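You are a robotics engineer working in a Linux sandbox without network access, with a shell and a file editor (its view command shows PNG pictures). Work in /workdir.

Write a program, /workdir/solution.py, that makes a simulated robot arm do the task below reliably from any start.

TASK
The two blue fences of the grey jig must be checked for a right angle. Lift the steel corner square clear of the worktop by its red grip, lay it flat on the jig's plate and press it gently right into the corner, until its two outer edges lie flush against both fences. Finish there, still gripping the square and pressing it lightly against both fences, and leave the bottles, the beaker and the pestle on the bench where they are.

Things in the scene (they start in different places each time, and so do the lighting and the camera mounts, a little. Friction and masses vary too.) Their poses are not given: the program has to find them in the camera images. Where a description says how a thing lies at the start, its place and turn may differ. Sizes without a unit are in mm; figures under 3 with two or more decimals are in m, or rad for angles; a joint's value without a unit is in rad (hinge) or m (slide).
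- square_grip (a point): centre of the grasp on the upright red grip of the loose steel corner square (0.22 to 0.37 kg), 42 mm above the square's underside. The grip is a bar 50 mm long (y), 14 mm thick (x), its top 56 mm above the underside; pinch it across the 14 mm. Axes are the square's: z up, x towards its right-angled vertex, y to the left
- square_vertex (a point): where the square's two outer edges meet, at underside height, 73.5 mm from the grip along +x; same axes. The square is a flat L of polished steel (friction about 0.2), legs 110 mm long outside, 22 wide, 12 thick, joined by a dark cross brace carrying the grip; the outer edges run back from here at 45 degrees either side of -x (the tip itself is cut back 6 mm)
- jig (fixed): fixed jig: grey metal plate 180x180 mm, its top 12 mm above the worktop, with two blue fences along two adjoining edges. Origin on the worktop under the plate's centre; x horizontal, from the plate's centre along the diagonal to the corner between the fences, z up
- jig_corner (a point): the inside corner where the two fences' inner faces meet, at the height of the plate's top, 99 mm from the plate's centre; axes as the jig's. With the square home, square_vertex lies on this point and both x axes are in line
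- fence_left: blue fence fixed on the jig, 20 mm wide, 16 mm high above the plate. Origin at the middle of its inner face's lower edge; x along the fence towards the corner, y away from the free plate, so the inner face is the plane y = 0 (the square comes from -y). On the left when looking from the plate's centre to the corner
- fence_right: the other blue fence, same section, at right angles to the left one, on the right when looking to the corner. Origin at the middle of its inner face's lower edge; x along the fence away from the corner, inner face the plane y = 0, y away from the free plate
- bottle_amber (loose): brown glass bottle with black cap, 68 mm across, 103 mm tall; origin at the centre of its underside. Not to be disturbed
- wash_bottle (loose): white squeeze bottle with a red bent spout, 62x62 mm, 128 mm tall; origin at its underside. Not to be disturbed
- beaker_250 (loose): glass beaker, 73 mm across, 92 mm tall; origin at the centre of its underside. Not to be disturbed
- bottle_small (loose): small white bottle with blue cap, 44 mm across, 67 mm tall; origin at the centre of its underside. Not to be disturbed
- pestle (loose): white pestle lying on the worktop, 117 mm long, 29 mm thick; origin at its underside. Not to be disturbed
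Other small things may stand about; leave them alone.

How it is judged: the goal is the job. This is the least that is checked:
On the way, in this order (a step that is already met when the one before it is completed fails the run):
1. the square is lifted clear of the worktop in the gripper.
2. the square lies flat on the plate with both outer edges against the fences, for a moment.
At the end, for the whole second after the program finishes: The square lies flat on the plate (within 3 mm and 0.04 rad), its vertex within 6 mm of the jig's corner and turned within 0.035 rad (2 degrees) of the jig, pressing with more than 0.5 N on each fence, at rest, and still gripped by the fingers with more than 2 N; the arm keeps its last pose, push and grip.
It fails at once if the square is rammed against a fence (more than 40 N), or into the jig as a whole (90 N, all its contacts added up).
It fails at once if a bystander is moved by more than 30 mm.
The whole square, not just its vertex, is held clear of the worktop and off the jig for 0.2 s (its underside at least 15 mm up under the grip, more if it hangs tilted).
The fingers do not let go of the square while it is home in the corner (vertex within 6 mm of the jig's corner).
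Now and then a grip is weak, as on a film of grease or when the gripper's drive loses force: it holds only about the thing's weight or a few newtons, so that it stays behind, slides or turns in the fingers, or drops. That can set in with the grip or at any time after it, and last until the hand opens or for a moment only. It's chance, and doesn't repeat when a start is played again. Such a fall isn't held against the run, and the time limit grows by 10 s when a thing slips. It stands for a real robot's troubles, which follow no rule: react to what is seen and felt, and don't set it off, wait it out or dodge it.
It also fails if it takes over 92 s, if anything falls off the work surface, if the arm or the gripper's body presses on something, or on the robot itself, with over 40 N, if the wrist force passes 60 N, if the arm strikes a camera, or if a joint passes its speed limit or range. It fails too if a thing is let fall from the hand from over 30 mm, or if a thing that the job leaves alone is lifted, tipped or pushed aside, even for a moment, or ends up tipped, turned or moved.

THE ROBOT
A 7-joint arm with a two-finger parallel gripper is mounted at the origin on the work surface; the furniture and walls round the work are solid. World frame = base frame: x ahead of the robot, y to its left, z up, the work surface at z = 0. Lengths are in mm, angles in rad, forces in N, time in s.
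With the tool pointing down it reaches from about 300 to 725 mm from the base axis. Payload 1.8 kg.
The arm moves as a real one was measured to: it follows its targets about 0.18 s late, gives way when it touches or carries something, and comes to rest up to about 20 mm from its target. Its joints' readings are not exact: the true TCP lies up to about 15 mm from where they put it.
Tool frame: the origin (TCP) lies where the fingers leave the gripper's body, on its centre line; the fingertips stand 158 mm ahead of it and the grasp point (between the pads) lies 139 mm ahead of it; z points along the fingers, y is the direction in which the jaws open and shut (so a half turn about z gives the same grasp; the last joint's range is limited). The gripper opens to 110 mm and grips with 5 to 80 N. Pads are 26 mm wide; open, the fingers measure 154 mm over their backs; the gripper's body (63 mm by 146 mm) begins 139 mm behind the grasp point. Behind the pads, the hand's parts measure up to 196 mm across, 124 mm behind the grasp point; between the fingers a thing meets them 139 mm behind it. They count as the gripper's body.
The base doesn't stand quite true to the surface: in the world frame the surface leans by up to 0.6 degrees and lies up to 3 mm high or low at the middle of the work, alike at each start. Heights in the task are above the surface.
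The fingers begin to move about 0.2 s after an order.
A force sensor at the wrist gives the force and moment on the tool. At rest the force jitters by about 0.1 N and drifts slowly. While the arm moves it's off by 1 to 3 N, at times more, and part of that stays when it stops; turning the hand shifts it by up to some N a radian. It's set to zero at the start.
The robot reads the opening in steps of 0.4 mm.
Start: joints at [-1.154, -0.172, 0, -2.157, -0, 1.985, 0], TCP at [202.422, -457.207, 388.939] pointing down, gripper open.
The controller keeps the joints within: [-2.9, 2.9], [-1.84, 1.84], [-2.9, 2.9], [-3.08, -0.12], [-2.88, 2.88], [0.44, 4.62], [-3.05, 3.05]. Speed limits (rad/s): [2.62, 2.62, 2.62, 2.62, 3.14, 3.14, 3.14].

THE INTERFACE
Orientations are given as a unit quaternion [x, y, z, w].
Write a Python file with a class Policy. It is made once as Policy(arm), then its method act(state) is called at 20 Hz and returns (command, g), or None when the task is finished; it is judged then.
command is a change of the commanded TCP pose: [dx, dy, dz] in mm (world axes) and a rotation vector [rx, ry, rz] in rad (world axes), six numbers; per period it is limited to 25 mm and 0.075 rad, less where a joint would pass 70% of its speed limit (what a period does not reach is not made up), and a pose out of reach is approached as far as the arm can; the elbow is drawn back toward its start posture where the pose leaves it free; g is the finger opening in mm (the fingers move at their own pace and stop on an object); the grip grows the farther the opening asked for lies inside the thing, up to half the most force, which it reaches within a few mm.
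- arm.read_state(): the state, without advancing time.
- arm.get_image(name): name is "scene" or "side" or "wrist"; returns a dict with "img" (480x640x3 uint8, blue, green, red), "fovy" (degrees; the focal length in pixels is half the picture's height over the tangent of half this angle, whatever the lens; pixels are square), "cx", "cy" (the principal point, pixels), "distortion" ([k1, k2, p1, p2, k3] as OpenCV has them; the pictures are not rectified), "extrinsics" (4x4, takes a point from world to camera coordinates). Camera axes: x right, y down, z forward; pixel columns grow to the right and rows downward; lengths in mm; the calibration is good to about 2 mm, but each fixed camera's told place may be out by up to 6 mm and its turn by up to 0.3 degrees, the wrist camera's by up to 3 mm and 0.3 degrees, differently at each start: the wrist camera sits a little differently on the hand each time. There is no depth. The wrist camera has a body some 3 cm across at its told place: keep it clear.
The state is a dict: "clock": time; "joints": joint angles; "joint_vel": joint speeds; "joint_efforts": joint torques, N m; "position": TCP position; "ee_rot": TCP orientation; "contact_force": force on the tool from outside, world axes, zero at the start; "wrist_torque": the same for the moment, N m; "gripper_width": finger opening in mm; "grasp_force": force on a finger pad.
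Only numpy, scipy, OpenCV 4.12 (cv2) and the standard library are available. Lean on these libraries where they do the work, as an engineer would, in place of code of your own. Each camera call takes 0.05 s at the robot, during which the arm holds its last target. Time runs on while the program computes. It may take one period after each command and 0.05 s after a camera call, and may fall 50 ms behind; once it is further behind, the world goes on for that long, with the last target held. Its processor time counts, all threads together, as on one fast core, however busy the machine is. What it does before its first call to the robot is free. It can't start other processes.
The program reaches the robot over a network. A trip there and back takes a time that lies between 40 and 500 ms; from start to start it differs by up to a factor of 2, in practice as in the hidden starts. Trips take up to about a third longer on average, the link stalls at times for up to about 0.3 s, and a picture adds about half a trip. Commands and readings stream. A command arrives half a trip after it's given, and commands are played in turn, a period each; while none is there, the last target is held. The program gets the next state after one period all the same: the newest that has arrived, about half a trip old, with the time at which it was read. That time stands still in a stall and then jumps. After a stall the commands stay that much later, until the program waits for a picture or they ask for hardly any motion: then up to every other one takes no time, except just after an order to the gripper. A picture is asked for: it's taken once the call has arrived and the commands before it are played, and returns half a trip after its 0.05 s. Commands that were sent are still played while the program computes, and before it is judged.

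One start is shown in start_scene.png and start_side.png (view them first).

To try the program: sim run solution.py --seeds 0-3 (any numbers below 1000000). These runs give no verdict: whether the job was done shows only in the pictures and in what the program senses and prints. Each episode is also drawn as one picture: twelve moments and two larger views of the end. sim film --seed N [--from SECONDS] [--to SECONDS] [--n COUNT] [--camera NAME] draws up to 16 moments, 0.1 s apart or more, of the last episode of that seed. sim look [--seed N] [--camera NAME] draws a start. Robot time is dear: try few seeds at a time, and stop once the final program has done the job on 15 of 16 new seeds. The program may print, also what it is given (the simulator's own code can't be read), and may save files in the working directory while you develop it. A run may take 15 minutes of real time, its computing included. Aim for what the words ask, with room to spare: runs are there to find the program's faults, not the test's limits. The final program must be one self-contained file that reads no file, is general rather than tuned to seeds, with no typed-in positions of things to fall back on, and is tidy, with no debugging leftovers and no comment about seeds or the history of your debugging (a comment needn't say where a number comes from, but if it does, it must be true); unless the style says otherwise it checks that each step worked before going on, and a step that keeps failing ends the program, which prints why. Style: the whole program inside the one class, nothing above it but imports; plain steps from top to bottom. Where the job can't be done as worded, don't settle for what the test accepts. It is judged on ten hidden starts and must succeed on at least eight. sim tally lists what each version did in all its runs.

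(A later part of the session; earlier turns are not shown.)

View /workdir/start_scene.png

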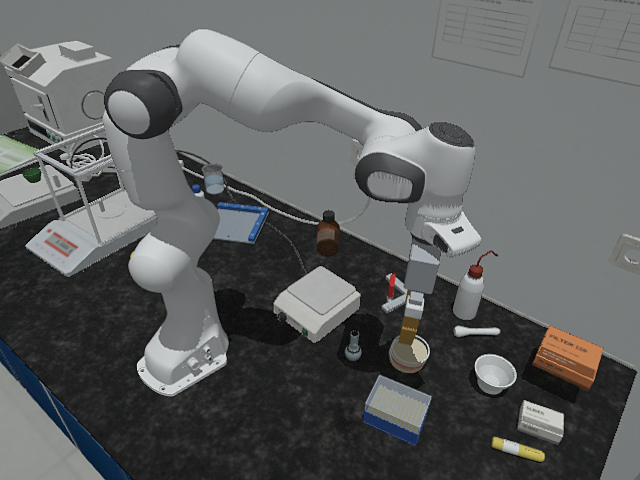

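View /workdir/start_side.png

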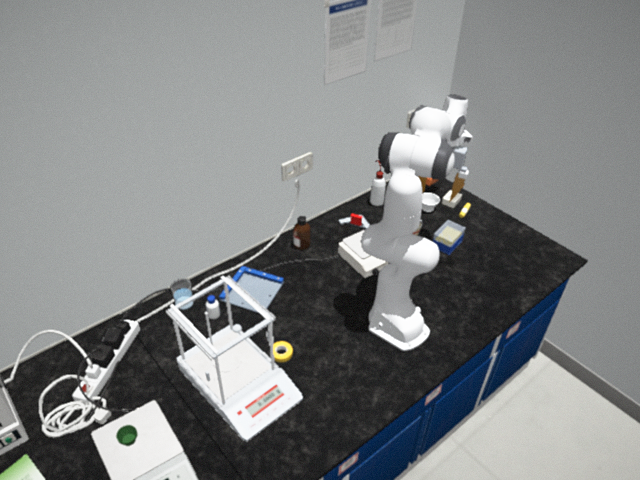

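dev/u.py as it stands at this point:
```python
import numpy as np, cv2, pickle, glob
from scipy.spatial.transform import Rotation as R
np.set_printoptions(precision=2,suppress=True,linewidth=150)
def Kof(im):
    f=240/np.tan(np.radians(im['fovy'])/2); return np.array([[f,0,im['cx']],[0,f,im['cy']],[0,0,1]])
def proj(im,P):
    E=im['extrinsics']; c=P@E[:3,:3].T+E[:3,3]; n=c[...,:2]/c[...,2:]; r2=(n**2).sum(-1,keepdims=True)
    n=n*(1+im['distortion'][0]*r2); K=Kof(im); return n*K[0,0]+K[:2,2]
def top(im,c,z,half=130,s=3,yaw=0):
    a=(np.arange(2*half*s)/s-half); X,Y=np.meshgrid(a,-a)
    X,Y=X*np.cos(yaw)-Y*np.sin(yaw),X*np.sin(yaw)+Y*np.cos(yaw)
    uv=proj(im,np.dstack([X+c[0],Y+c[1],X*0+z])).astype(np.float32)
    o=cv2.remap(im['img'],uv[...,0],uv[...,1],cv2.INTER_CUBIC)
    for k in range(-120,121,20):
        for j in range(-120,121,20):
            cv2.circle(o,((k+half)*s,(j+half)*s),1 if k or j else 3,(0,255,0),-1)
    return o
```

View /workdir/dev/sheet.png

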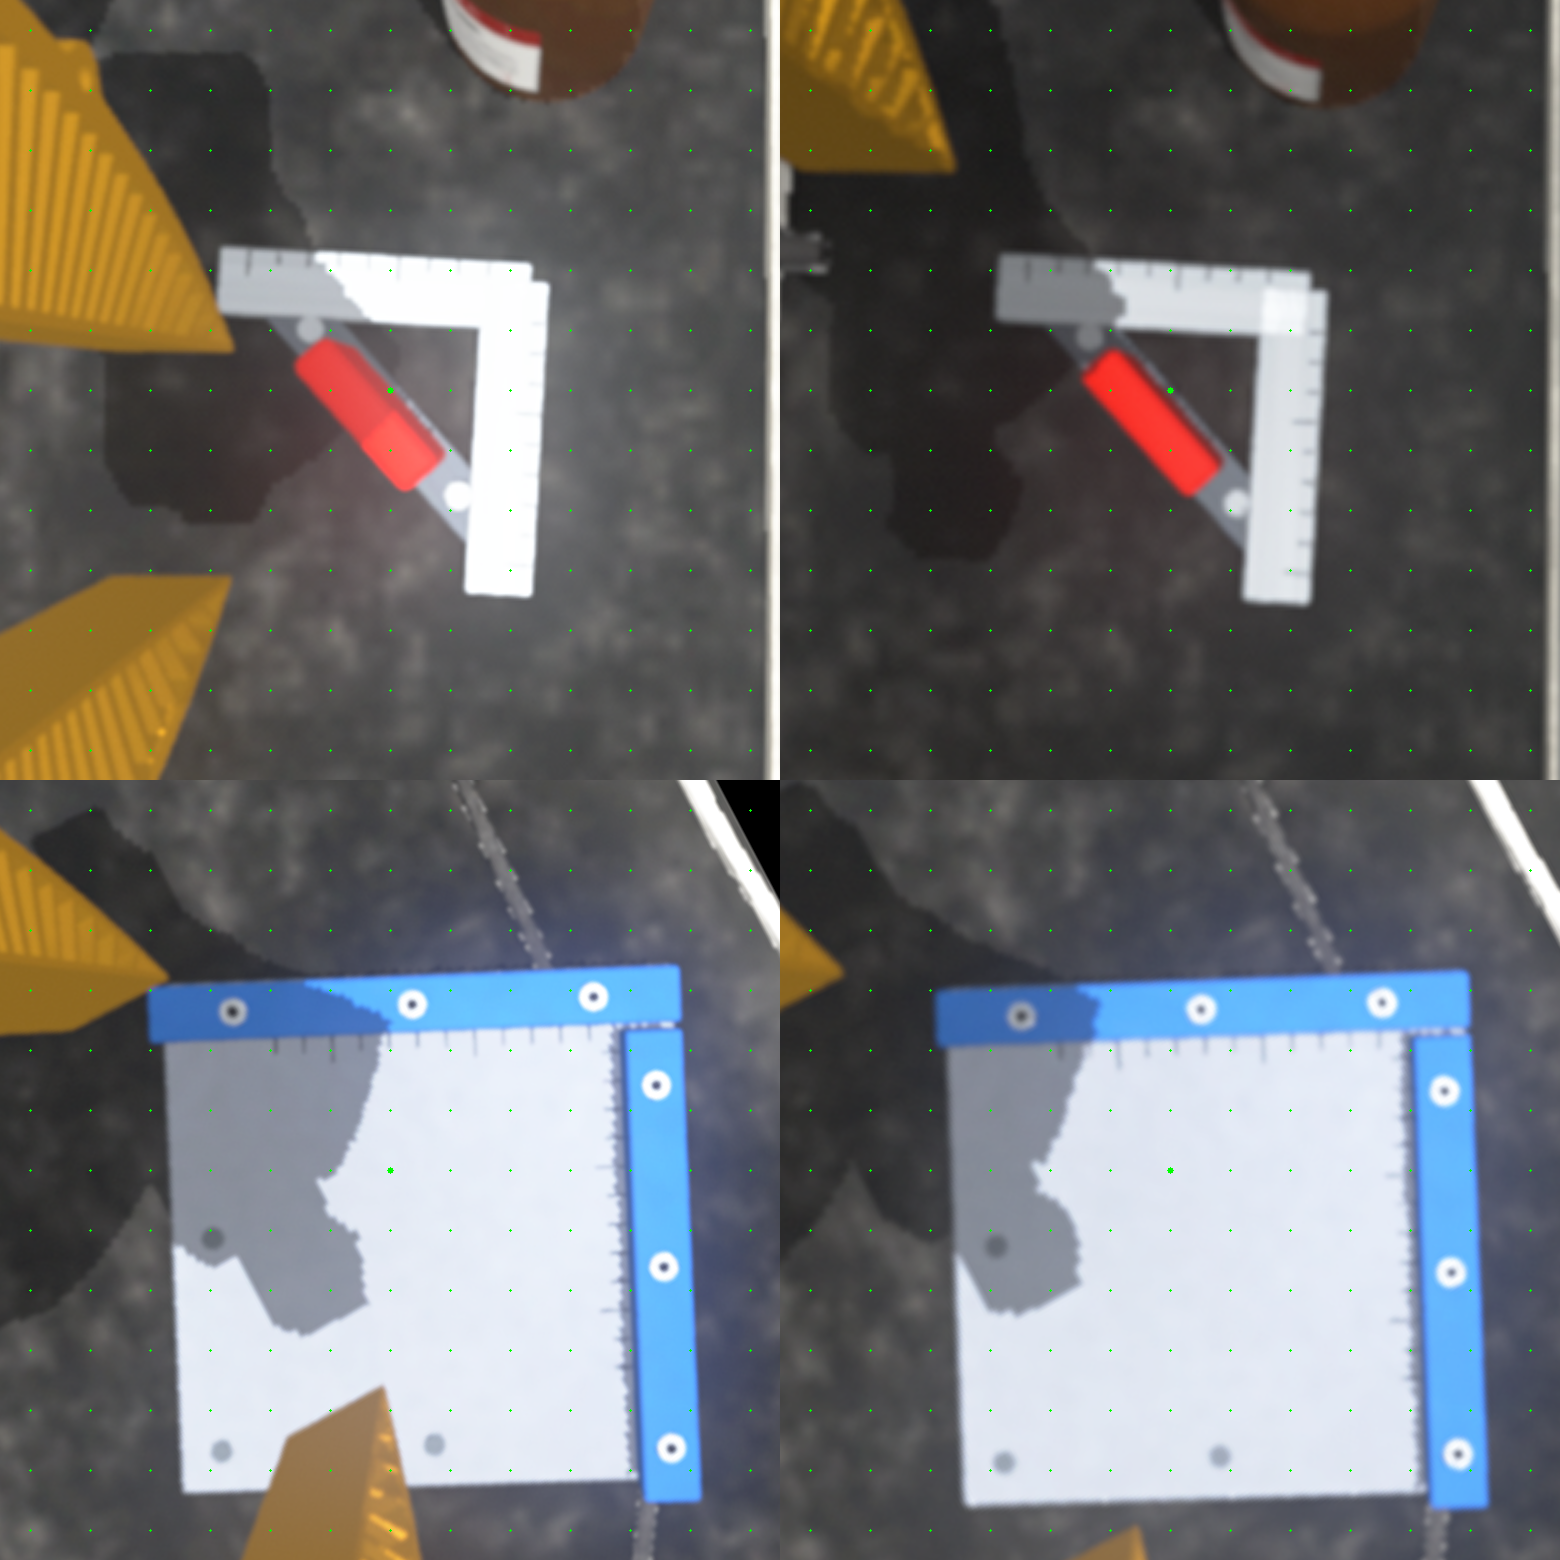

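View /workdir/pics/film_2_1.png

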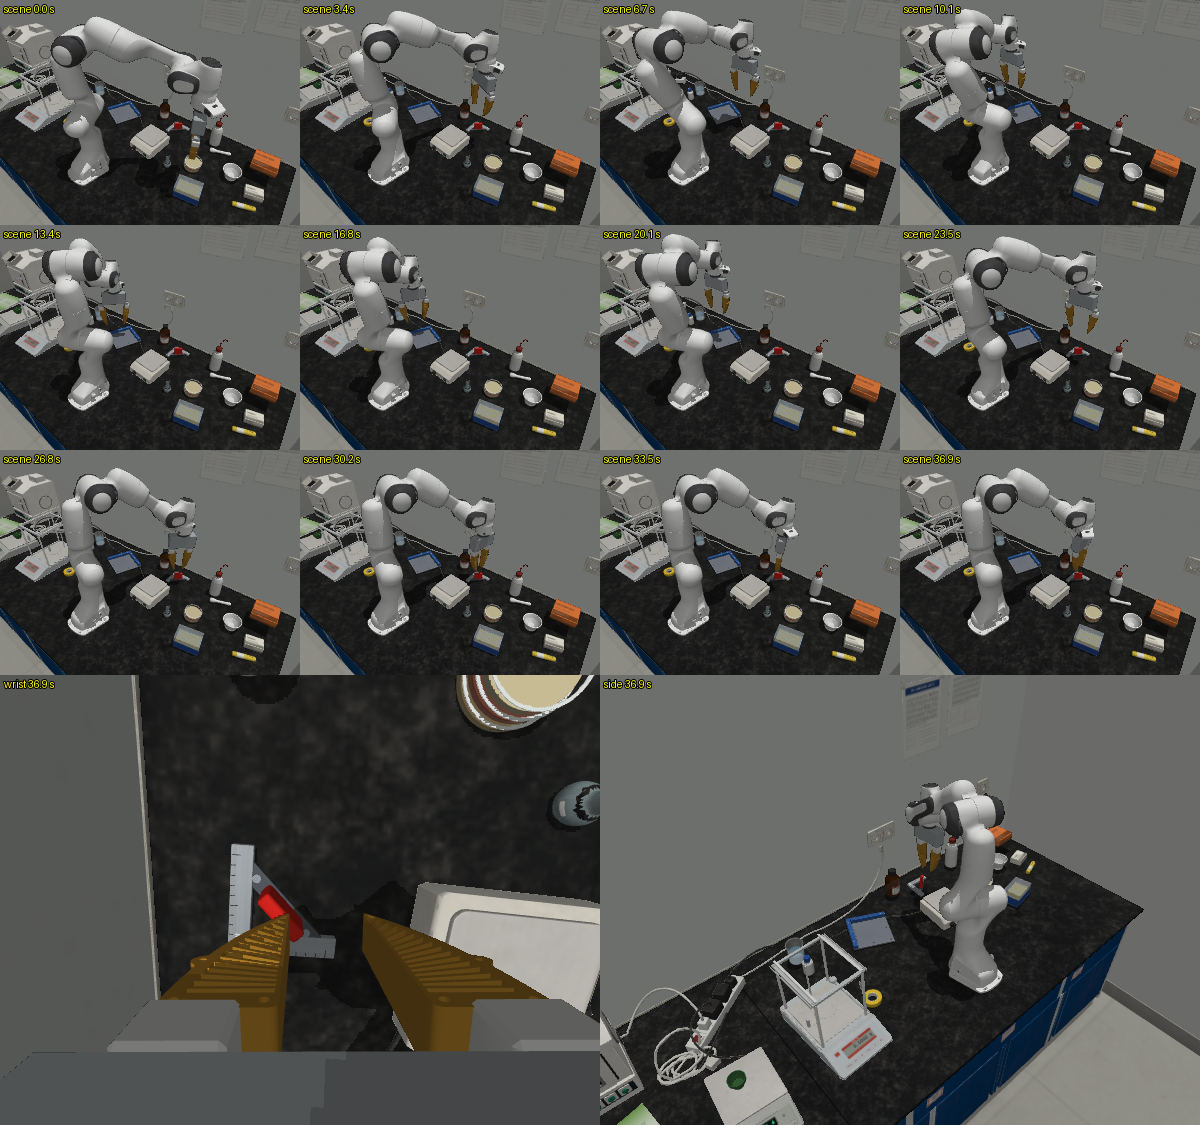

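```bash
cd /workdir; python3 -c "import matplotlib; print(matplotlib.__version__)"; for s in 5 6 7 8 9 10 11 12 13 14 15 16; do sim look --seed $s; done >/dev/null; cat > dev/c.py <<'E'
from u import *
ims=[cv2.resize(cv2.imread('pics/look_%d.png'%k)[160:380,160:520],None,fx=1.5,fy=1.5) for k in range(6,18)]
cv2.imwrite('dev/sheet.png',np.vstack([np.hstack(ims[i:i+3]) for i in range(0,12,3)]))
log,ims=pickle.load(open(glob.glob('dev/p1_*')[0],'rb'))
for st,p,y in log[150:290:3]:
    r=R.from_quat(st['ee_rot'])*(R.from_euler('z',y)*R.from_euler('x',np.pi)).inv()
    print('%.2f'%st['clock'],p,st['position']-p,np.degrees(r.as_rotvec()),st['contact_force'],st['wrist_torque'])
E
python3 dev/c.py
```

View /workdir/dev/sheet.png

```text
8.88 [400. 220. 389.] [-2.7  -2.98 -7.36] [0.19 0.86 0.81] [1.3 3.8 0.1] [ 0.07 -0.02  0.09]
9.02 [400. 220. 389.] [-2.99 -2.65 -7.04] [0.22 0.86 0.8 ] [ 1.28  3.85 -0.21] [ 0.05 -0.01  0.08]
9.18 [400. 220. 389.] [-3.25 -2.36 -6.86] [0.21 0.86 0.81] [1.46 3.81 0.04] [ 0.06 -0.01  0.06]
9.92 [400.   220.   376.13] [-3.29 -2.45  5.78] [0.22 0.94 0.81] [1.4  3.86 0.09] [ 0.06 -0.05  0.07]
10.06 [400.  220.  346.1] [-3.22 -2.4  35.35] [0.17 0.98 0.81] [1.39 3.85 0.68] [0.03 0.02 0.08]
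10.22 [400.   220.   311.78] [-0.62 -0.86 60.84] [0.32 0.68 0.78] [1.84 3.18 2.6 ] [ 0.08 -0.03  0.07]
10.36 [400.   220.   286.04] [ 1.31 -0.   60.53] [0.43 0.44 0.74] [2.61 3.72 1.41] [ 0.08 -0.04  0.08]
10.52 [400. 220. 280.] [ 1.1  -0.3  27.66] [0.32 0.72 0.73] [ 1.99  2.53 -1.41] [ 0.08 -0.05  0.07]
10.67 [400. 220. 280.] [ 0.1  -0.78 -0.59] [0.13 1.35 0.75] [ 0.9   3.82 -1.81] [ 0.07 -0.06  0.07]
10.81 [400. 220. 280.] [ 0.29 -0.67 -9.55] [0.04 1.8  0.76] [ 1.59  4.19 -0.98] [ 0.09 -0.08  0.08]
10.96 [400. 220. 280.] [ 0.56 -0.54 -9.41] [0.08 1.72 0.76] [1.73 4.07 0.08] [ 0.09 -0.07  0.08]
11.12 [400. 220. 280.] [ 0.51 -0.31 -9.24] [0.08 1.68 0.77] [ 1.73  4.03 -0.13] [ 0.07 -0.06  0.08]
11.27 [400. 220. 280.] [ 0.49 -0.26 -9.12] [0.07 1.67 0.77] [ 1.73  3.96 -0.19] [ 0.09 -0.07  0.07]
11.41 [400. 220. 280.] [ 0.52 -0.3  -9.02] [0.06 1.65 0.77] [ 1.8   3.93 -0.3 ] [ 0.07 -0.07  0.07]
11.77 [400. 220. 280.] [ 0.55 -0.32 -8.82] [0.05 1.63 0.39] [ 1.74  3.86 -0.13] [ 0.06 -0.06  0.07]
11.92 [400. 220. 280.] [ 0.54 -0.31 -8.8 ] [ 0.01  1.62 -1.46] [ 1.65  3.88 -0.22] [ 0.07 -0.05  0.07]
12.04 [400. 220. 280.] [ 0.48 -0.21 -8.75] [-0.12  1.57 -4.57] [ 1.93  3.67 -0.19] [ 0.07 -0.07  0.07]
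12.21 [400. 220. 280.] [-0.    0.65 -8.65] [-0.35  1.44 -7.96] [1.58 4.19 0.27] [ 0.08 -0.06  0.05]
12.36 [400. 220. 280.] [-0.27  1.16 -8.55] [ -0.4    1.42 -10.38] [ 1.45  4.1  -0.17] [ 0.09 -0.04  0.06]
12.52 [400. 220. 280.] [-0.06  0.78 -8.43] [ -0.39   1.41 -11.97] [0.83 4.68 1.09] [ 0.08 -0.04  0.07]
12.67 [400. 220. 280.] [ 0.15  0.43 -8.33] [ -0.39   1.41 -13.38] [1.35 4.75 0.85] [ 0.08 -0.05  0.08]
12.82 [400. 220. 280.] [ 0.2   0.35 -8.23] [ -0.39   1.41 -14.39] [1.29 5.13 0.05] [ 0.08 -0.06  0.08]
12.97 [400. 220. 280.] [ 0.2   0.36 -8.15] [ -0.39   1.4  -15.03] [0.79 5.69 0.51] [ 0.06 -0.04  0.08]
13.11 [400. 220. 280.] [ 0.22  0.34 -8.09] [ -0.39   1.4  -15.72] [0.27 6.54 0.35] [ 0.08 -0.02  0.07]
13.26 [400. 220. 280.] [ 0.24  0.3  -8.04] [ -0.38   1.39 -15.64] [ 0.58  6.7  -0.35] [0.06 0.   0.07]
13.42 [400. 220. 280.] [ 0.26  0.28 -8.01] [ -0.37   1.39 -14.76] [-0.72  5.91 -0.26] [ 0.06 -0.03  0.08]
13.56 [400. 220. 280.] [ 0.25  0.28 -7.99] [ -0.37   1.39 -14.33] [-0.93  6.11  0.41] [ 0.03 -0.02  0.07]
13.72 [400. 220. 280.] [ 0.24  0.31 -7.98] [ -0.36   1.39 -12.73] [-1.62  6.51 -0.42] [ 0.03 -0.01  0.08]
13.84 [400. 220. 280.] [ 0.22  0.34 -7.97] [ -0.36   1.39 -12.18] [-1.48  6.65 -0.63] [ 0.03 -0.    0.07]
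14.01 [400. 220. 280.] [ 0.19  0.39 -7.98] [-0.34  1.39 -9.51] [-1.74  6.19  0.04] [0.04 0.01 0.07]
14.17 [400. 220. 280.] [ 0.15  0.47 -7.98] [-0.32  1.38 -6.92] [-2.    6.69  1.08] [ 0.03 -0.    0.09]
14.31 [400. 220. 280.] [ 0.1   0.54 -7.99] [-0.31  1.38 -4.4 ] [-2.74  6.44  0.03] [ 0.02 -0.01  0.09]
14.47 [400. 220. 280.] [ 0.04  0.65 -7.99] [-0.3   1.38 -2.1 ] [-2.96  7.08 -0.21] [ 0.01 -0.    0.07]
14.62 [400. 220. 280.] [ 0.02  0.69 -7.99] [-0.31  1.37 -1.33] [-2.76  6.84 -0.06] [0.04 0.   0.08]
14.77 [400. 220. 280.] [ 0.03  0.67 -7.99] [-0.31  1.37 -1.15] [-2.7   6.75 -0.04] [0.05 0.   0.08]
14.92 [400. 220. 280.] [ 0.03  0.68 -7.99] [-0.31  1.37 -1.11] [-2.79  6.8   0.  ] [0.01 0.   0.08]
15.07 [400. 220. 280.] [ 0.03  0.68 -7.99] [-0.31  1.37 -1.09] [-2.77  6.74  0.08] [ 0.04 -0.01  0.07]
15.22 [400. 220. 280.] [ 0.03  0.68 -7.99] [-0.31  1.37 -1.08] [-2.83  6.74  0.  ] [ 0.01 -0.    0.1 ]
15.53 [400.   220.   280.11] [ 0.03  0.68 -8.1 ] [-0.31  1.37 -0.98] [-2.78  6.69 -0.04] [0.02 0.01 0.09]
15.72 [400.   220.   281.77] [ 0.03  0.68 -9.76] [-0.3   1.37  0.39] [-2.74  6.6  -0.04] [0.03 0.01 0.1 ]
15.88 [400.  220.  285.2] [  0.03   0.68 -13.19] [-0.26  1.38  3.22] [-2.78  6.65 -0.04] [ 0.04 -0.01  0.09]
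16.02 [400.   220.   290.18] [  0.03   0.68 -18.15] [-0.21  1.38  7.2 ] [-2.87  6.6   0.06] [0.03 0.   0.09]
16.18 [400.   220.   296.46] [  0.18   0.76 -23.28] [-0.12  1.26 10.16] [-3.32  7.14  0.01] [0.02 0.03 0.1 ]
16.32 [400.  220.  303.8] [  1.04   1.23 -26.98] [ 0.09  0.84 12.41] [-2.25  7.07 -0.02] [0.   0.02 0.09]
16.45 [400.   220.   311.98] [  2.29   1.74 -30.5 ] [ 0.29  0.32 15.06] [-2.03  7.03 -0.28] [0.02 0.02 0.1 ]
16.62 [400.   220.   320.75] [  2.85   1.82 -31.49] [ 0.28  0.1  15.85] [-1.26  6.5  -0.11] [0.01 0.05 0.08]
16.77 [400.   220.   329.88] [  3.06   1.78 -31.73] [ 0.18  0.03 16.43] [-1.16  6.43 -0.17] [0.04 0.05 0.09]
Traceback (most recent call last):
  File "<string>", line 1, in <module>
    import matplotlib; print(matplotlib.__version__)
    ^^^^^^^^^^^^^^^^^
ModuleNotFoundError: No module named 'matplotlib'
```

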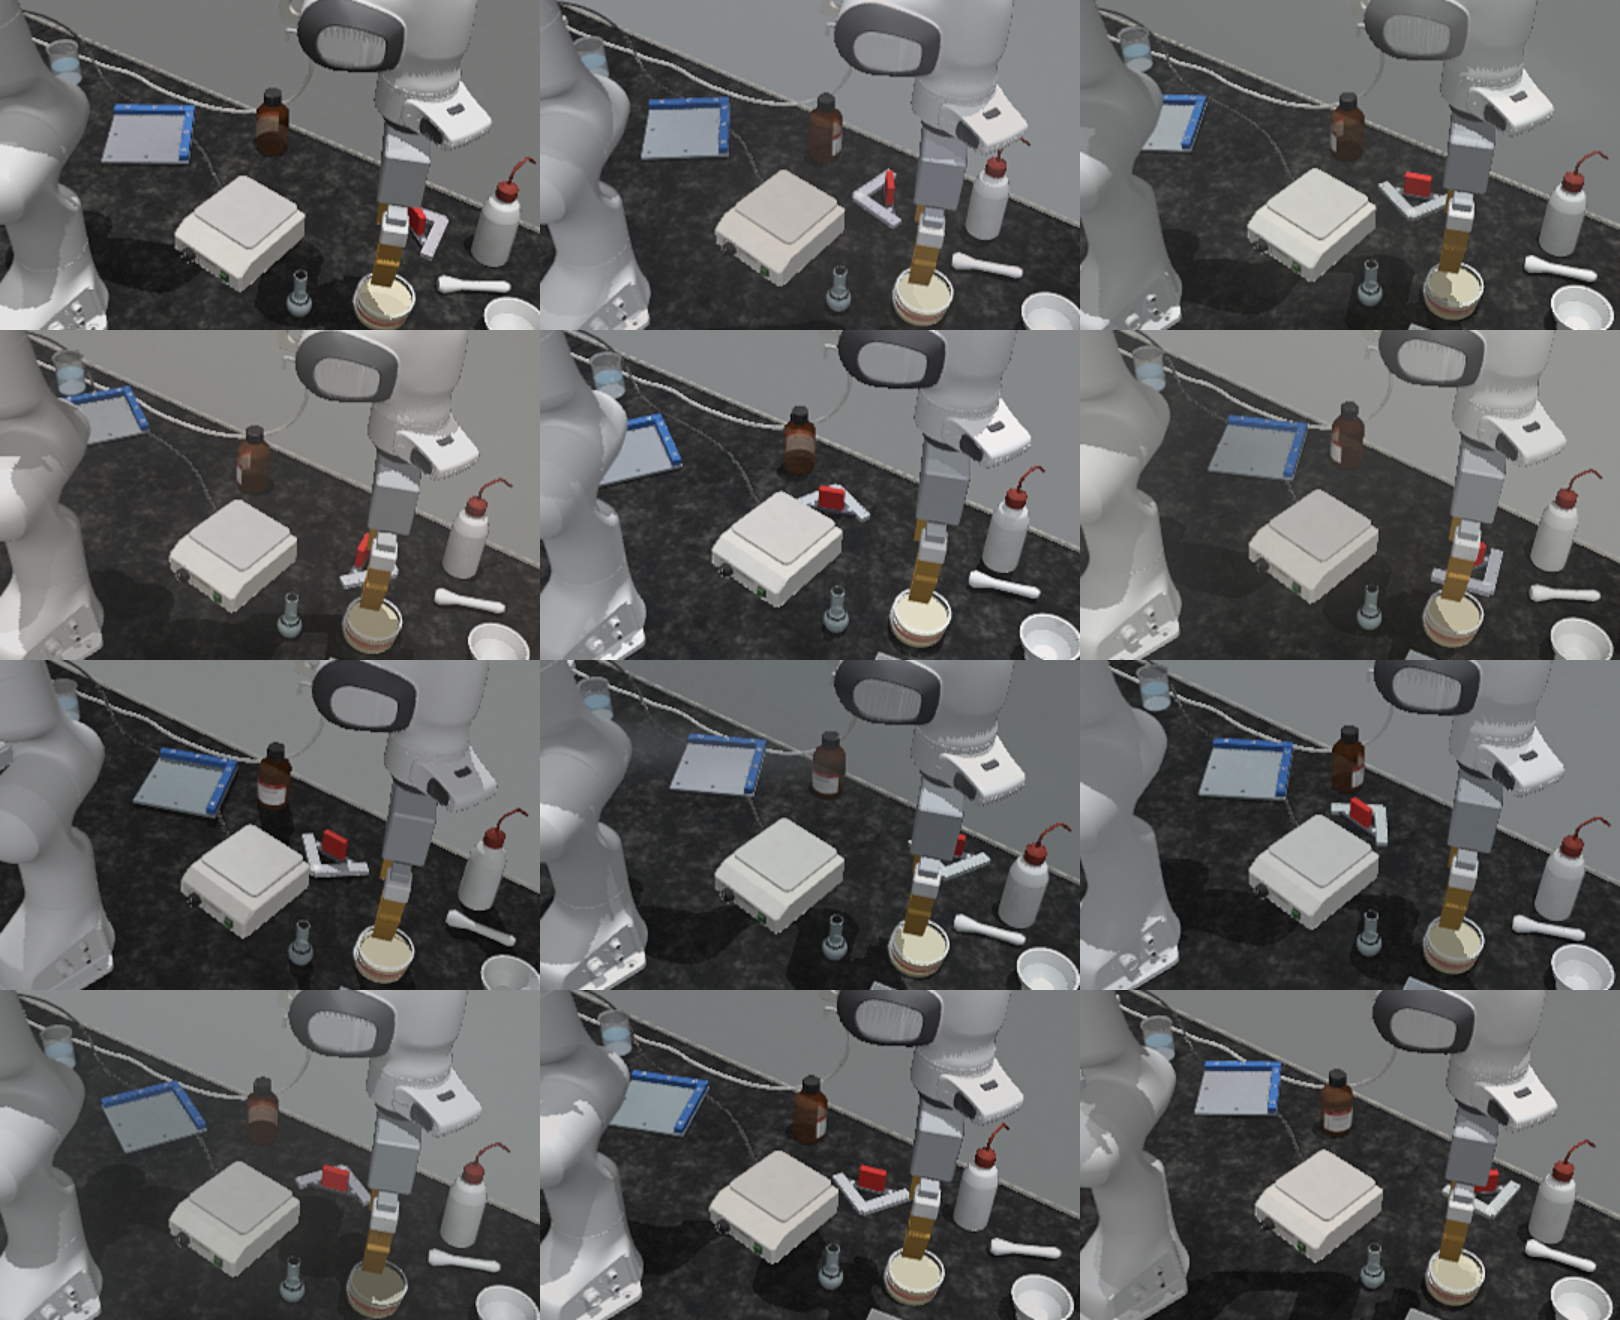

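```bash
cd /workdir; cat > solution.py <<'E'
import cv2
import numpy as np
from scipy.optimize import least_squares
from scipy.spatial.transform import Rotation


class Policy:
    """Picks up the steel square and presses it into the corner of the jig.

    Units are mm, rad, N and s. Things have 4x4 poses. The hand's pose is the vector
    [x, y, z, lean about world x, lean about world y, yaw]. The steps are generators
    that yield one command per period.
    """

    PERIOD = 0.05
    STEEL, RED, BLUE = 0, 1, 2    # channels of a prepared picture
    GRASP_DEPTH = 139.0           # grasp point ahead of the TCP
    GRIP_HEIGHT = 42.0            # grasp point above the square's underside
    VERTEX = 73.5                 # vertex ahead of the grip
    CORNER = 99.0                 # corner ahead of the plate's centre
    PLATE_TOP = 12.0
    WIDE, OPEN, SHUT = 110.0, 44.0, 0.0
    SURVEY_Z = 390.0
    CARRY_Z = 325.0

    def __init__(self, arm):
        self.arm = arm
        self.square_model = self.make_square_model()
        self.jig_model = self.make_jig_model()
        self.opening = self.WIDE
        self.steps = self.job()

    def act(self, state):
        self.state = state
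        try:
            return next(self.steps), self.opening
        except StopIteration:
            return None

    #JOB

    # ------------------------------------------------------------------ moving

    @staticmethod
    def turn_of(hand):
        return (Rotation.from_rotvec([hand[3], hand[4], 0])
                * Rotation.from_euler("xz", [np.pi, hand[5]]))

    def hand_matrix(self, hand):
        pose = np.eye(4)
        pose[:3, :3], pose[:3, 3] = self.turn_of(hand).as_matrix(), hand[:3]
        return pose

    def hand_vector(self, pose, near_yaw):
        lean = np.cross(pose[:3, 2], [0, 0, 1])
        lean *= np.arcsin(np.linalg.norm(lean)) / max(np.linalg.norm(lean), 1e-9)
        x = Rotation.from_rotvec(-lean).apply(pose[:3, 0])
        yaw = near_yaw + self.wrap(np.arctan2(x[1], x[0]) - near_yaw)
        return np.r_[pose[:3, 3], lean[:2], yaw]

    def measured_matrix(self):
        pose = np.eye(4)
        pose[:3, :3] = Rotation.from_quat(self.state["ee_rot"]).as_matrix()
        pose[:3, 3] = self.state["position"]
        return pose

    def measured(self):
        return self.hand_vector(self.measured_matrix(), self.command[5])

    @staticmethod
    def wrap(angle):
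        return (angle + np.pi) % (2 * np.pi) - np.pi

    def nudge(self, change):
        """Changes the commanded pose and returns the command that does so."""
        before, self.command = self.command, self.command + change
        turn = self.turn_of(self.command) * self.turn_of(before).inv()
        return np.r_[change[:3], turn.as_rotvec()]

    def wait(self, seconds):
        for _ in range(round(seconds / self.PERIOD)):
            yield np.zeros(6)

    def move(self, goal, speed=350.0):
        """Moves smoothly to the goal, keeping the offset that makes up for the arm's sag."""
        way, self.goal = goal - self.goal, np.array(goal, float)
        seconds = 1.57 * max(np.linalg.norm(way[:3]) / speed, abs(way[5]) / 1.3, 0.3)
        share = (1 - np.cos(np.linspace(0, np.pi, int(seconds / self.PERIOD) + 2))) / 2
        for part in np.diff(share):
            yield self.nudge(way * part)

    def settle(self, mm=1.0, rad=0.006, seconds=2.5):
        """Trims the command until the measured pose is at the goal."""
        yield from self.wait(0.45)
        for _ in range(round(seconds / self.PERIOD)):
            error = self.goal - self.measured()
            if np.abs(error[:3]).max() < mm and np.abs(error[3:]).max() < rad:
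                return
            yield self.nudge(1.8 * self.PERIOD * error)

    # ------------------------------------------------------------------ seeing

    @staticmethod
    def pose_of(position, yaw):
        pose = np.eye(4)
        pose[:3, :3], pose[:3, 3] = Rotation.from_euler("z", yaw).as_matrix(), position
        return pose

    @staticmethod
    def yaw_of(pose):
        return np.arctan2(pose[1, 0], pose[0, 0])

    @staticmethod
    def carried(pose, points):
        return points @ pose[:3, :3].T + pose[:3, 3]

    @staticmethod
    def edge_points(lines, frame, height, depth, channel, pitch):
        """Samples top edges (x0, y0, x1, y1), each with its face on the left.

        A row is: point, outward normal, height of the side below the edge, channel.
        """
        rows = []
        for line in np.array(lines, float):
            start, way = line[:2], line[2:] - line[:2]
            length = np.linalg.norm(way)
            normal = frame[:3, :3] @ [way[1] / length, -way[0] / length, 0]
            for along in np.linspace(2.5, length - 2.5, max(4, int(length / pitch))):
                point = frame @ np.r_[start + way * along / length, height, 1]
                rows.append(np.r_[point[:3], normal, depth, channel])
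        return np.array(rows)

    def make_square_model(self):
        """Edges of the square; its origin is on the underside, below the grip."""
        legs = [(6, 0, 110, 0), (110, 0, 110, 22), (110, 22, 95, 22), (66, 22, 22, 22),
                (22, 22, 22, 66), (22, 95, 22, 110), (22, 110, 0, 110), (0, 110, 0, 6)]
        grip = [(7, -25, 7, 25), (7, 25, -7, 25), (-7, 25, -7, -25), (-7, -25, 7, -25)]
        at_vertex = self.pose_of([self.VERTEX, 0, 0], 0.75 * np.pi)
        return np.vstack([self.edge_points(legs, at_vertex, 12, 12, self.STEEL, 4),
                          self.edge_points(grip, np.eye(4), 56, 44, self.RED, 3)])

    def make_jig_model(self):
        """Edges of the jig; its origin is the corner, on top of the plate."""
        fences = [(-20, -20, 155, -20), (155, 0, 0, 0), (0, 0, 0, 155), (-20, 155, -20, -20)]
        plate = [(160, 10, 160, 160), (160, 160, 10, 160)]
        at_corner = self.pose_of([0, 0, 0], 0.75 * np.pi)
        return np.vstack([self.edge_points(fences, at_corner, 16, 16, self.BLUE, 6),
                          self.edge_points(plate, at_corner, 0, 12, self.STEEL, 6)])

    def look(self):
        return self.prepare(self.arm.get_image("wrist"), self.state["gripper_width"])

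    def prepare(self, view, width):
        """Adds the camera's geometry, the colour channels and a mask of the hand to a picture."""
        focal = view["img"].shape[0] / 2 / np.tan(np.radians(view["fovy"]) / 2)
        view["matrix"] = np.array([[focal, 0, view["cx"]], [0, focal, view["cy"]], [0, 0, 1]])
        view["camera"] = np.linalg.inv(view["extrinsics"])
        view["hand"] = view["camera"] @ np.linalg.inv(self.mount)
        blue, green, red = cv2.split(cv2.GaussianBlur(view["img"].astype(np.float32), (0, 0), 0.7))
        view["channels"] = np.dstack([cv2.min(green, red), cv2.max(red - 2 * green + blue, 0),
                                      cv2.max(blue - red, 0)])
        parts = [[(x, y, z) for x in (0, 35) for y in (-100, 100) for z in (0, 2)]]
        for side in (-1, 1):
            for sections in ([(161, 6, 5), (100, 14, 22), (55, 16, 28)], [(60, 17, 44), (0, 22, 44)]):
                parts.append([(x, side * (width / 2 + y), z) for z, half, thick in sections
                              for x in (-half - 20 * (z < 10), half) for y in (-3, thick)])
        view["clear"] = np.ones(red.shape, np.float32)
        for part in parts:
            outline = self.project(view, self.carried(view["hand"], np.array(part, float)))
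            cv2.fillConvexPoly(view["clear"], cv2.convexHull(outline.astype(np.int32)), 0)
        return view

    def project(self, view, points):
        local = self.carried(view["extrinsics"], points)
        flat = local[..., :2] / local[..., 2:]
        k1, k2, _, _, k3 = view["distortion"]
        r2 = np.minimum((flat ** 2).sum(-1, keepdims=True), 2.0)
        flat = flat * (1 + r2 * (k1 + r2 * (k2 + r2 * k3)))
        return flat * view["matrix"][0, 0] + view["matrix"][:2, 2]

    @staticmethod
    def on_plane(view, pixel, height):
        flat = cv2.undistortPoints(np.array([[pixel]], float), view["matrix"], view["distortion"])
        ray, eye = view["camera"][:3, :3] @ np.r_[flat.ravel(), 1], view["camera"][:3, 3]
        return eye + ray * (height - eye[2]) / ray[2]

    @staticmethod
    def sample(image, pixels):
        return cv2.remap(image, pixels.astype(np.float32), None, cv2.INTER_LINEAR)

    def channel_at(self, view, model, pixels):
        """Each model point's own channel at its row of pixels."""
        return self.sample(view["channels"], pixels)[np.arange(len(model)), :, model[:, 7].astype(int)]

    def blobs(self, view, channel, height, least_area):
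        """Places of the three largest patches of a colour, taken to lie at the given height."""
        level = view["channels"][..., channel]
        mask = (level > 45) & (level > 0.3 * view["img"].max(2)) & (view["clear"] > 0)
        mask = cv2.morphologyEx(mask.astype(np.uint8), cv2.MORPH_CLOSE, np.ones((7, 7)))
        _, _, stats, centres = cv2.connectedComponentsWithStats(mask)
        order = 1 + np.argsort(-stats[1:, cv2.CC_STAT_AREA])[:3]
        return [self.on_plane(view, centres[i], height) for i in order
                if stats[i, cv2.CC_STAT_AREA] > least_area]

    def scan(self, view, model, anchor, place, spread):
        """Level pose, with the model's anchor near the place, that best matches the picture."""
        model = model[::3]
        steps = np.linspace(-spread, spread, 7)
        shifts = np.array([(x, y, 0) for x in steps for y in steps]) + place
        best = (-np.inf, None)
        for yaw in np.linspace(-np.pi, np.pi, 60, endpoint=False):
            turn = self.pose_of([0, 0, 0], yaw)
            inside, outside = (
                self.channel_at(view, model, self.project(
                    view, self.carried(turn, model[:, :3] - anchor + off * model[:, 3:6])[:, None] + shifts))
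                for off in (-5, 6))
            score = np.clip((inside - outside) / (inside + outside + 30), -0.2, 0.4).mean(0)
            if score.max() > best[0]:
                best = (score.max(), self.pose_of(shifts[score.argmax()] - turn[:3, :3] @ anchor, yaw))
        return best[1]

    def find_edges(self, view, model, pose, reach):
        """Seeks each visible model point's edge along its normal in the picture."""
        points, normals = self.carried(pose, model[:, :3]), model[:, 3:6] @ pose[:3, :3].T
        pixels = self.project(view, points)
        along = self.project(view, points + np.cross(pose[:3, 2], normals)) - pixels
        across = along[:, ::-1] * [1, -1] / np.linalg.norm(along, axis=1, keepdims=True)
        across *= np.sign(((self.project(view, points + normals) - pixels) * across).sum(1))[:, None]
        foot = self.project(view, points - model[:, 6:7] * pose[:3, 2])
        side_shown = ((foot - pixels) * across).sum(1)
        offsets = np.arange(-reach - 1, reach + 1.01, 0.5)
        rays = pixels[:, None] + offsets[:, None] * across[:, None]
        visible = self.sample(view["clear"], rays).min(1) > 0.99
        visible &= (side_shown < 1.5) | (model[:, 7] != self.RED)
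        profile = self.channel_at(view, model, rays)
        fall = profile[:, :-2] - profile[:, 2:]
        peak, rows = 1 + fall[:, 1:-1].argmax(1), np.arange(len(model))
        before, top, after = (fall[rows, peak + k] for k in (-1, 0, 1))
        found = visible & (top > 6) & (top >= before) & (top >= after)
        shift = offsets[peak + 1] + 0.25 * (after - before) / np.maximum(2 * top - before - after, 1e-3)
        weight = np.where(side_shown < 1.0, 1.0, 0.3)
        return pixels + shift[:, None] * across, across, weight, visible, found

    def fit(self, view, model, guess, slack, reaches=(8, 4, 3)):
        """Fits a pose to the edges, within about slack (3 shifts, 3 turns) of the guess.

        Returns the pose and the share of the model's points that lie on an edge.
        """
        def moved(change):
            step = np.eye(4)
            step[:3, :3] = Rotation.from_rotvec(change[3:] * slack[3:]).as_matrix()
            step[:3, 3] = change[:3] * slack[:3]
            return guess @ step

        def misses(change):
            pixels = self.project(view, self.carried(moved(change), model[found, :3]))
            return ((pixels - edges[found]) * across[found]).sum(1)

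        change, slack = np.zeros(6), np.array(slack, float)
        for reach in reaches:
            edges, across, weight, visible, found = self.find_edges(view, model, moved(change), reach)
            trust = weight[found]
            for _ in range(3):
                change = least_squares(lambda c: np.r_[misses(c) * trust, c], change, max_nfev=4).x
                trust = weight[found] / np.sqrt(1 + (4 * misses(change) / reach) ** 2)
        return moved(change), (np.abs(misses(change)) < 1.5).sum() / len(model)

    def find_square(self, view):
        fits = [self.fit(view, self.square_model,
                         self.scan(view, self.square_model, [0, 0, 40], place, 7),
                         [10, 10, 10, 0.01, 0.01, 0.2])
                for place in self.blobs(view, self.RED, 40, 200)]
        return max(fits, key=lambda fit: fit[1], default=(None, 0))

    def find_jig(self, view):
        fits = [self.fit(view, self.jig_model,
                         self.scan(view, self.jig_model, [-45, 0, 16], place, 15),
                         [10, 10, 10, 0.01, 0.01, 0.2])
                for place in self.blobs(view, self.BLUE, 28, 1500)]
        return max(fits, key=lambda fit: fit[1], default=(None, 0))
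E
cat > dev/t.py <<'E'
import sys,time; sys.path.insert(0,'/workdir')
from u import *
from solution import Policy
Policy.job=lambda s:None
P=Policy(None)
def setmount(im,st):
    P.state=st; P.mount=np.linalg.inv(P.measured_matrix())@np.linalg.inv(im['extrinsics'])
def draw(v,o,model,pose,col):
    for p in P.project(v,P.carried(pose,model[:,:3])): cv2.circle(o,tuple((p*16).round().astype(int)),12,col,-1,cv2.LINE_AA,4)
def desc(T): return np.r_[T[:3,3],np.degrees([-T[1,2],T[0,2],P.yaw_of(T)])]
def sheet(w,n=3):
    while len(w)%n: w.append(w[0]*0)
    cv2.imwrite('dev/sheet.png',np.vstack([np.hstack(w[i:i+n]) for i in range(0,len(w),n)]))
def outline(v,o):
    cv2.drawContours(o,cv2.findContours((v['clear']==0).astype(np.uint8),0,1)[0],-1,(255,0,255),1)
if __name__=='__main__':
    log,ims=pickle.load(open(glob.glob('dev/p1_*')[0],'rb'))
    w=[i for i in ims if i[0]=='wrist']; setmount(*w[0][1:]); out=[]
    for _,im,st in w:
        t=time.time(); v=P.prepare(im,st['gripper_width']); o=im['img'].copy(); outline(v,o)
        for f,m in ((P.find_square,P.square_model),(P.find_jig,P.jig_model)):
            T,q=f(v)
            if T is not None:
                T2,q2=P.fit(v,m,T,[10,10,10,.1,.1,.1],(3,2))
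                print(len(out),f.__name__,desc(T),'%.2f %.2fs'%(q,time.time()-t),desc(T2)); draw(v,o,m,T,(0,255,0))
        out.append(o)
    sheet(out)
E
python3 dev/t.py
```

View /workdir/dev/sheet.png

```text
0 find_square [ 490.05 -226.97   -2.45    0.09    0.01   42.05] 0.42 0.07s [ 490.   -226.79   -2.54   -0.08   -0.17   41.97]
1 find_square [ 497.09 -225.03    1.24   -0.33    0.11   41.59] 0.88 0.06s [ 497.08 -225.14    1.45   -0.67   -0.01   41.56]
2 find_square [ 501.47 -222.34    5.5    -0.78   -0.2    41.55] 0.85 0.07s [ 501.47 -223.13    4.61   -1.73   -0.7    41.72]
2 find_jig [509.85 201.     8.04  -0.38  -0.52  20.23] 0.79 0.13s [510.07 200.87   8.07  -1.26  -0.26  20.25]
3 find_jig [513.23 204.6    9.62  -0.56  -0.21  20.1 ] 1.00 0.08s [513.14 204.67  10.5   -0.97  -0.76  20.12]
4 find_jig [511.55 207.46   9.2   -0.67  -0.18  20.26] 0.90 0.08s [511.5  207.49   9.68  -0.81  -0.46  20.26]
5 find_jig [492.59 267.45  -3.15   0.03  -0.05  43.3 ] 0.06 0.08s [489.75 272.51  -6.06   0.64  -1.09  45.91]
6 find_jig [513.34 205.24   9.33  -0.53  -0.22  20.1 ] 0.98 0.08s [513.28 205.32  10.29  -0.83  -0.71  20.12]
7 find_square [ 497.85 -224.86    1.56   -0.38    0.13   41.54] 0.88 0.11s [ 497.85 -224.96    2.02   -0.78    0.04   41.55]
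7 find_jig [423.48 106.53   9.81  -0.01   0.01 151.93] 0.13 0.17s [423.43 106.81  10.05   0.23  -0.09 151.5 ]
8 find_square [ 498.42 -222.41    1.83   -0.8    -0.09   41.73] 0.88 0.06s [ 498.44 -222.52    2.15   -1.21   -0.16   41.77]
9 find_square [ 498.08 -224.59    1.6    -0.21    0.07   41.79] 0.80 0.07s [ 498.13 -225.03    1.35   -2.2    -1.29   41.74]
10 find_square [ 500.64 -222.64    1.09   -0.04   -0.13   41.94] 0.52 0.07s [ 500.64 -222.63    1.14   -0.09   -0.13   41.94]
```

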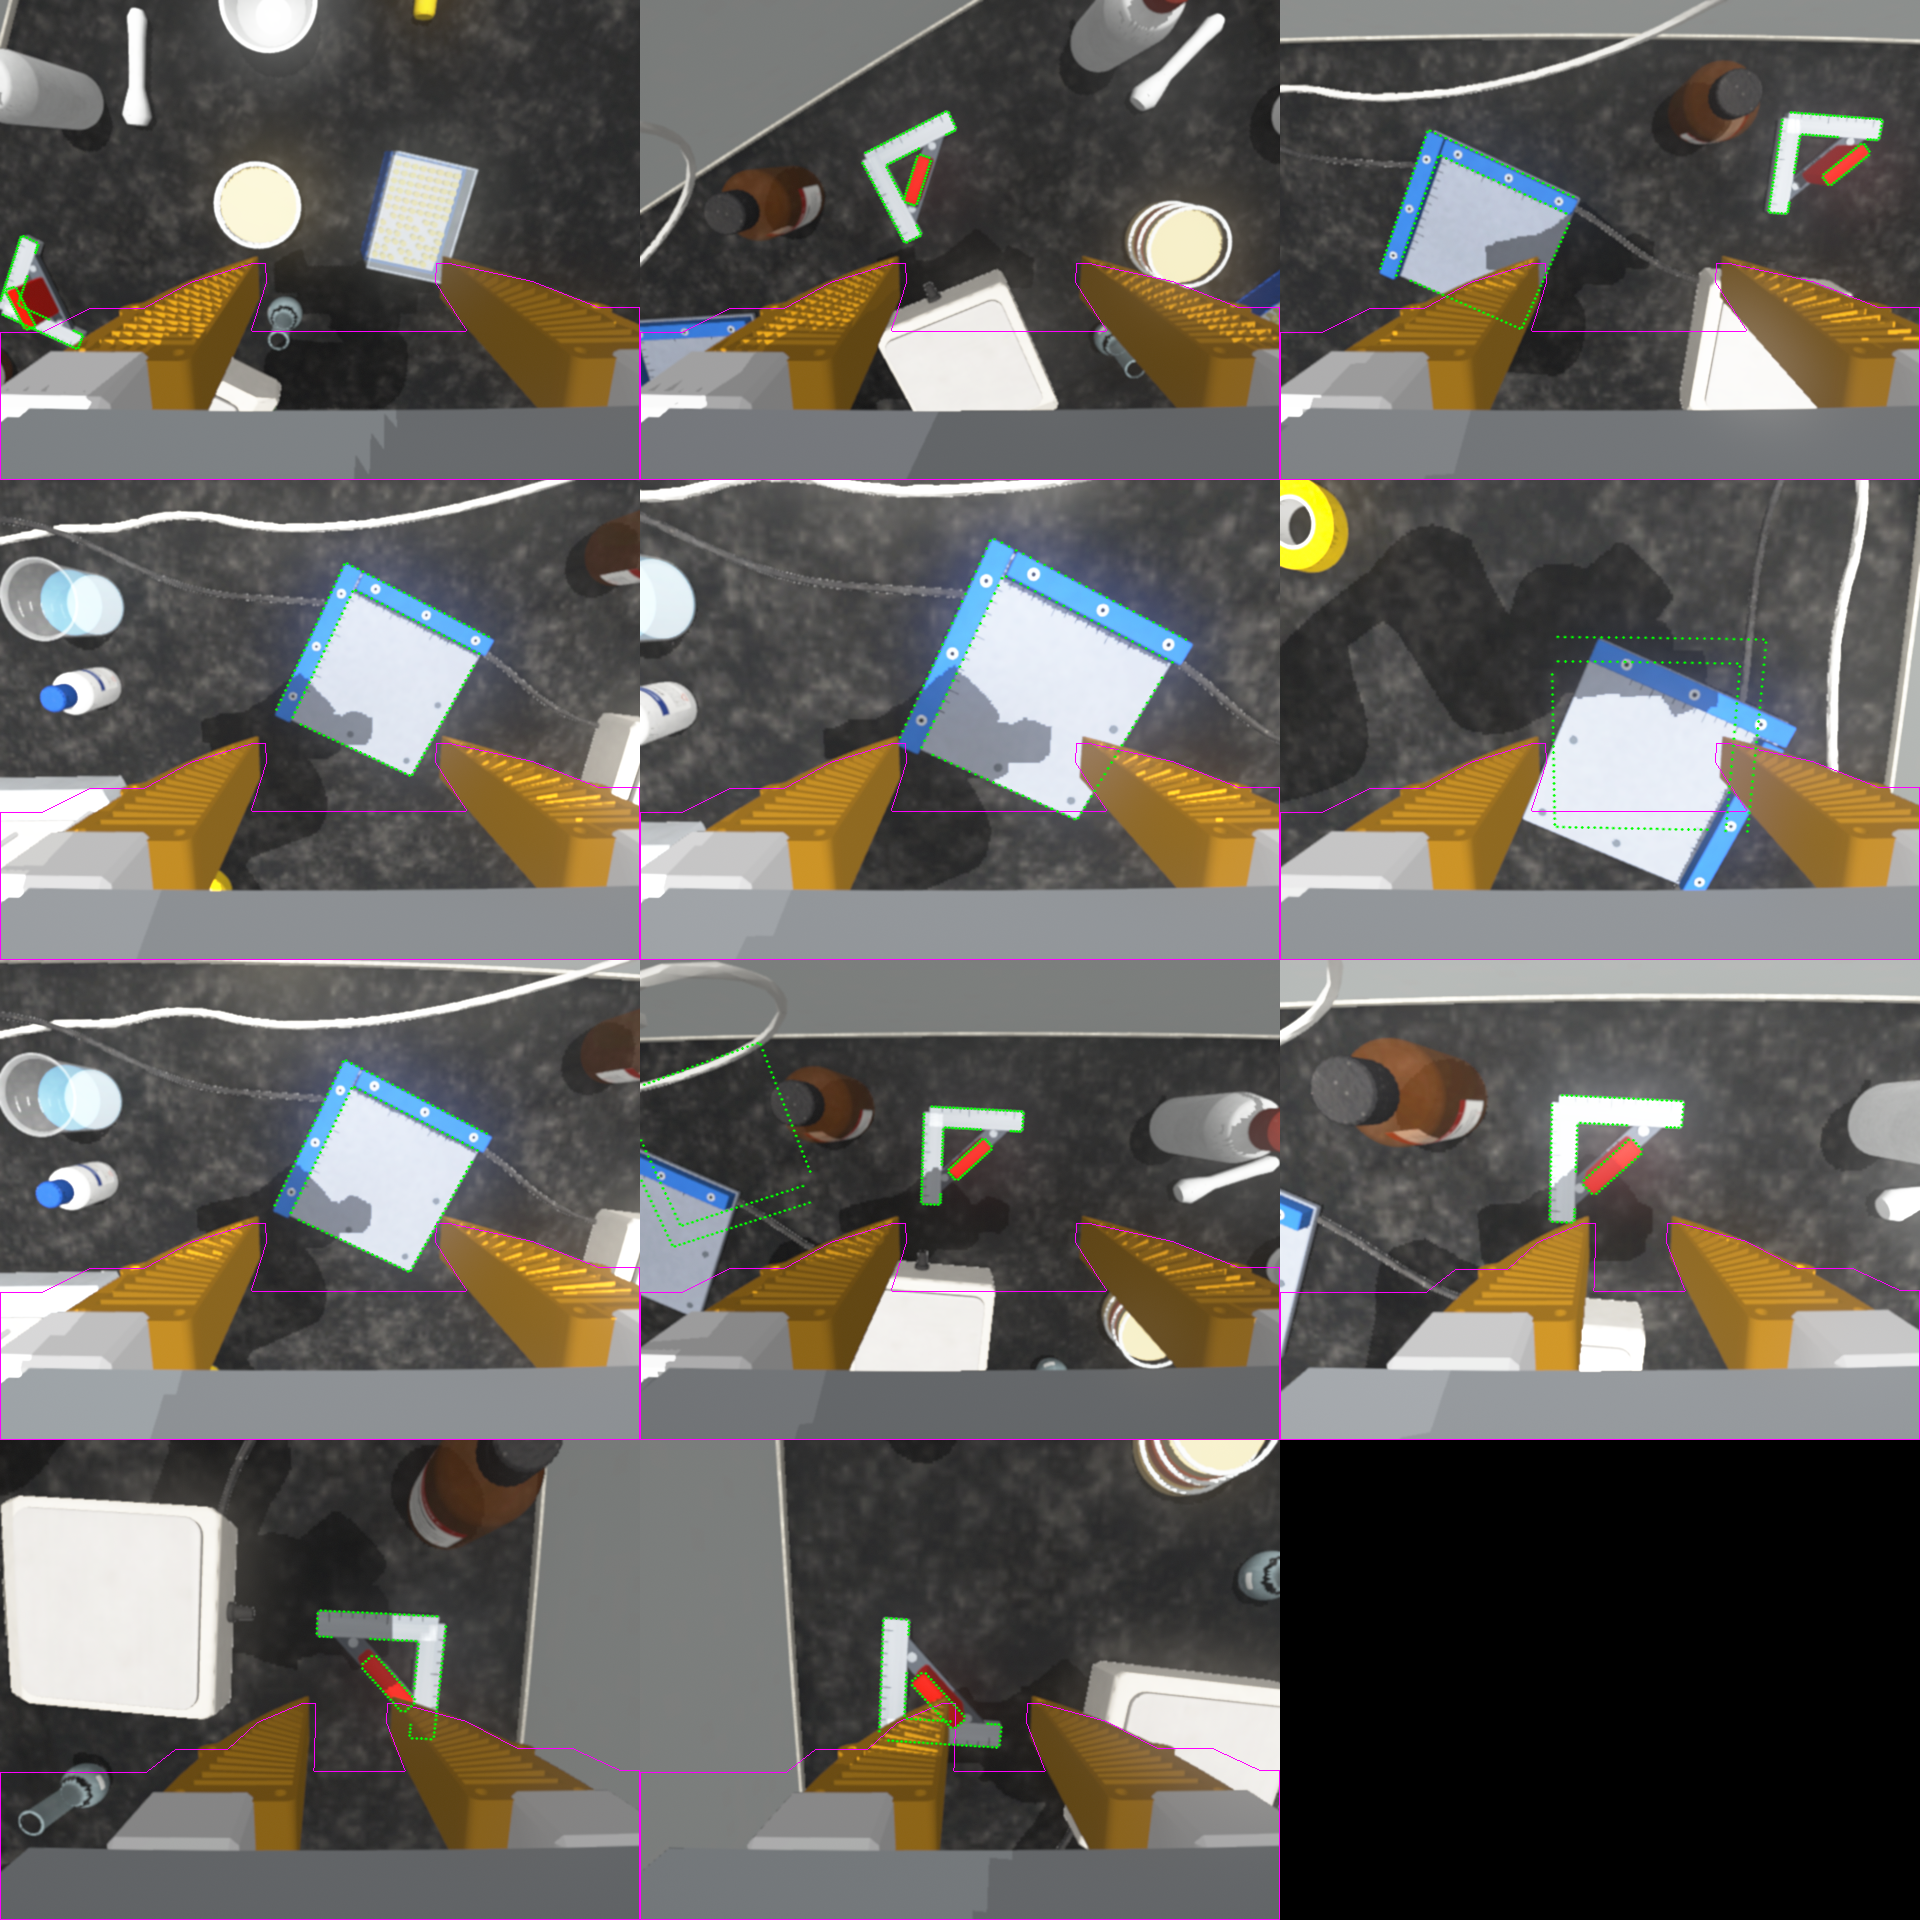

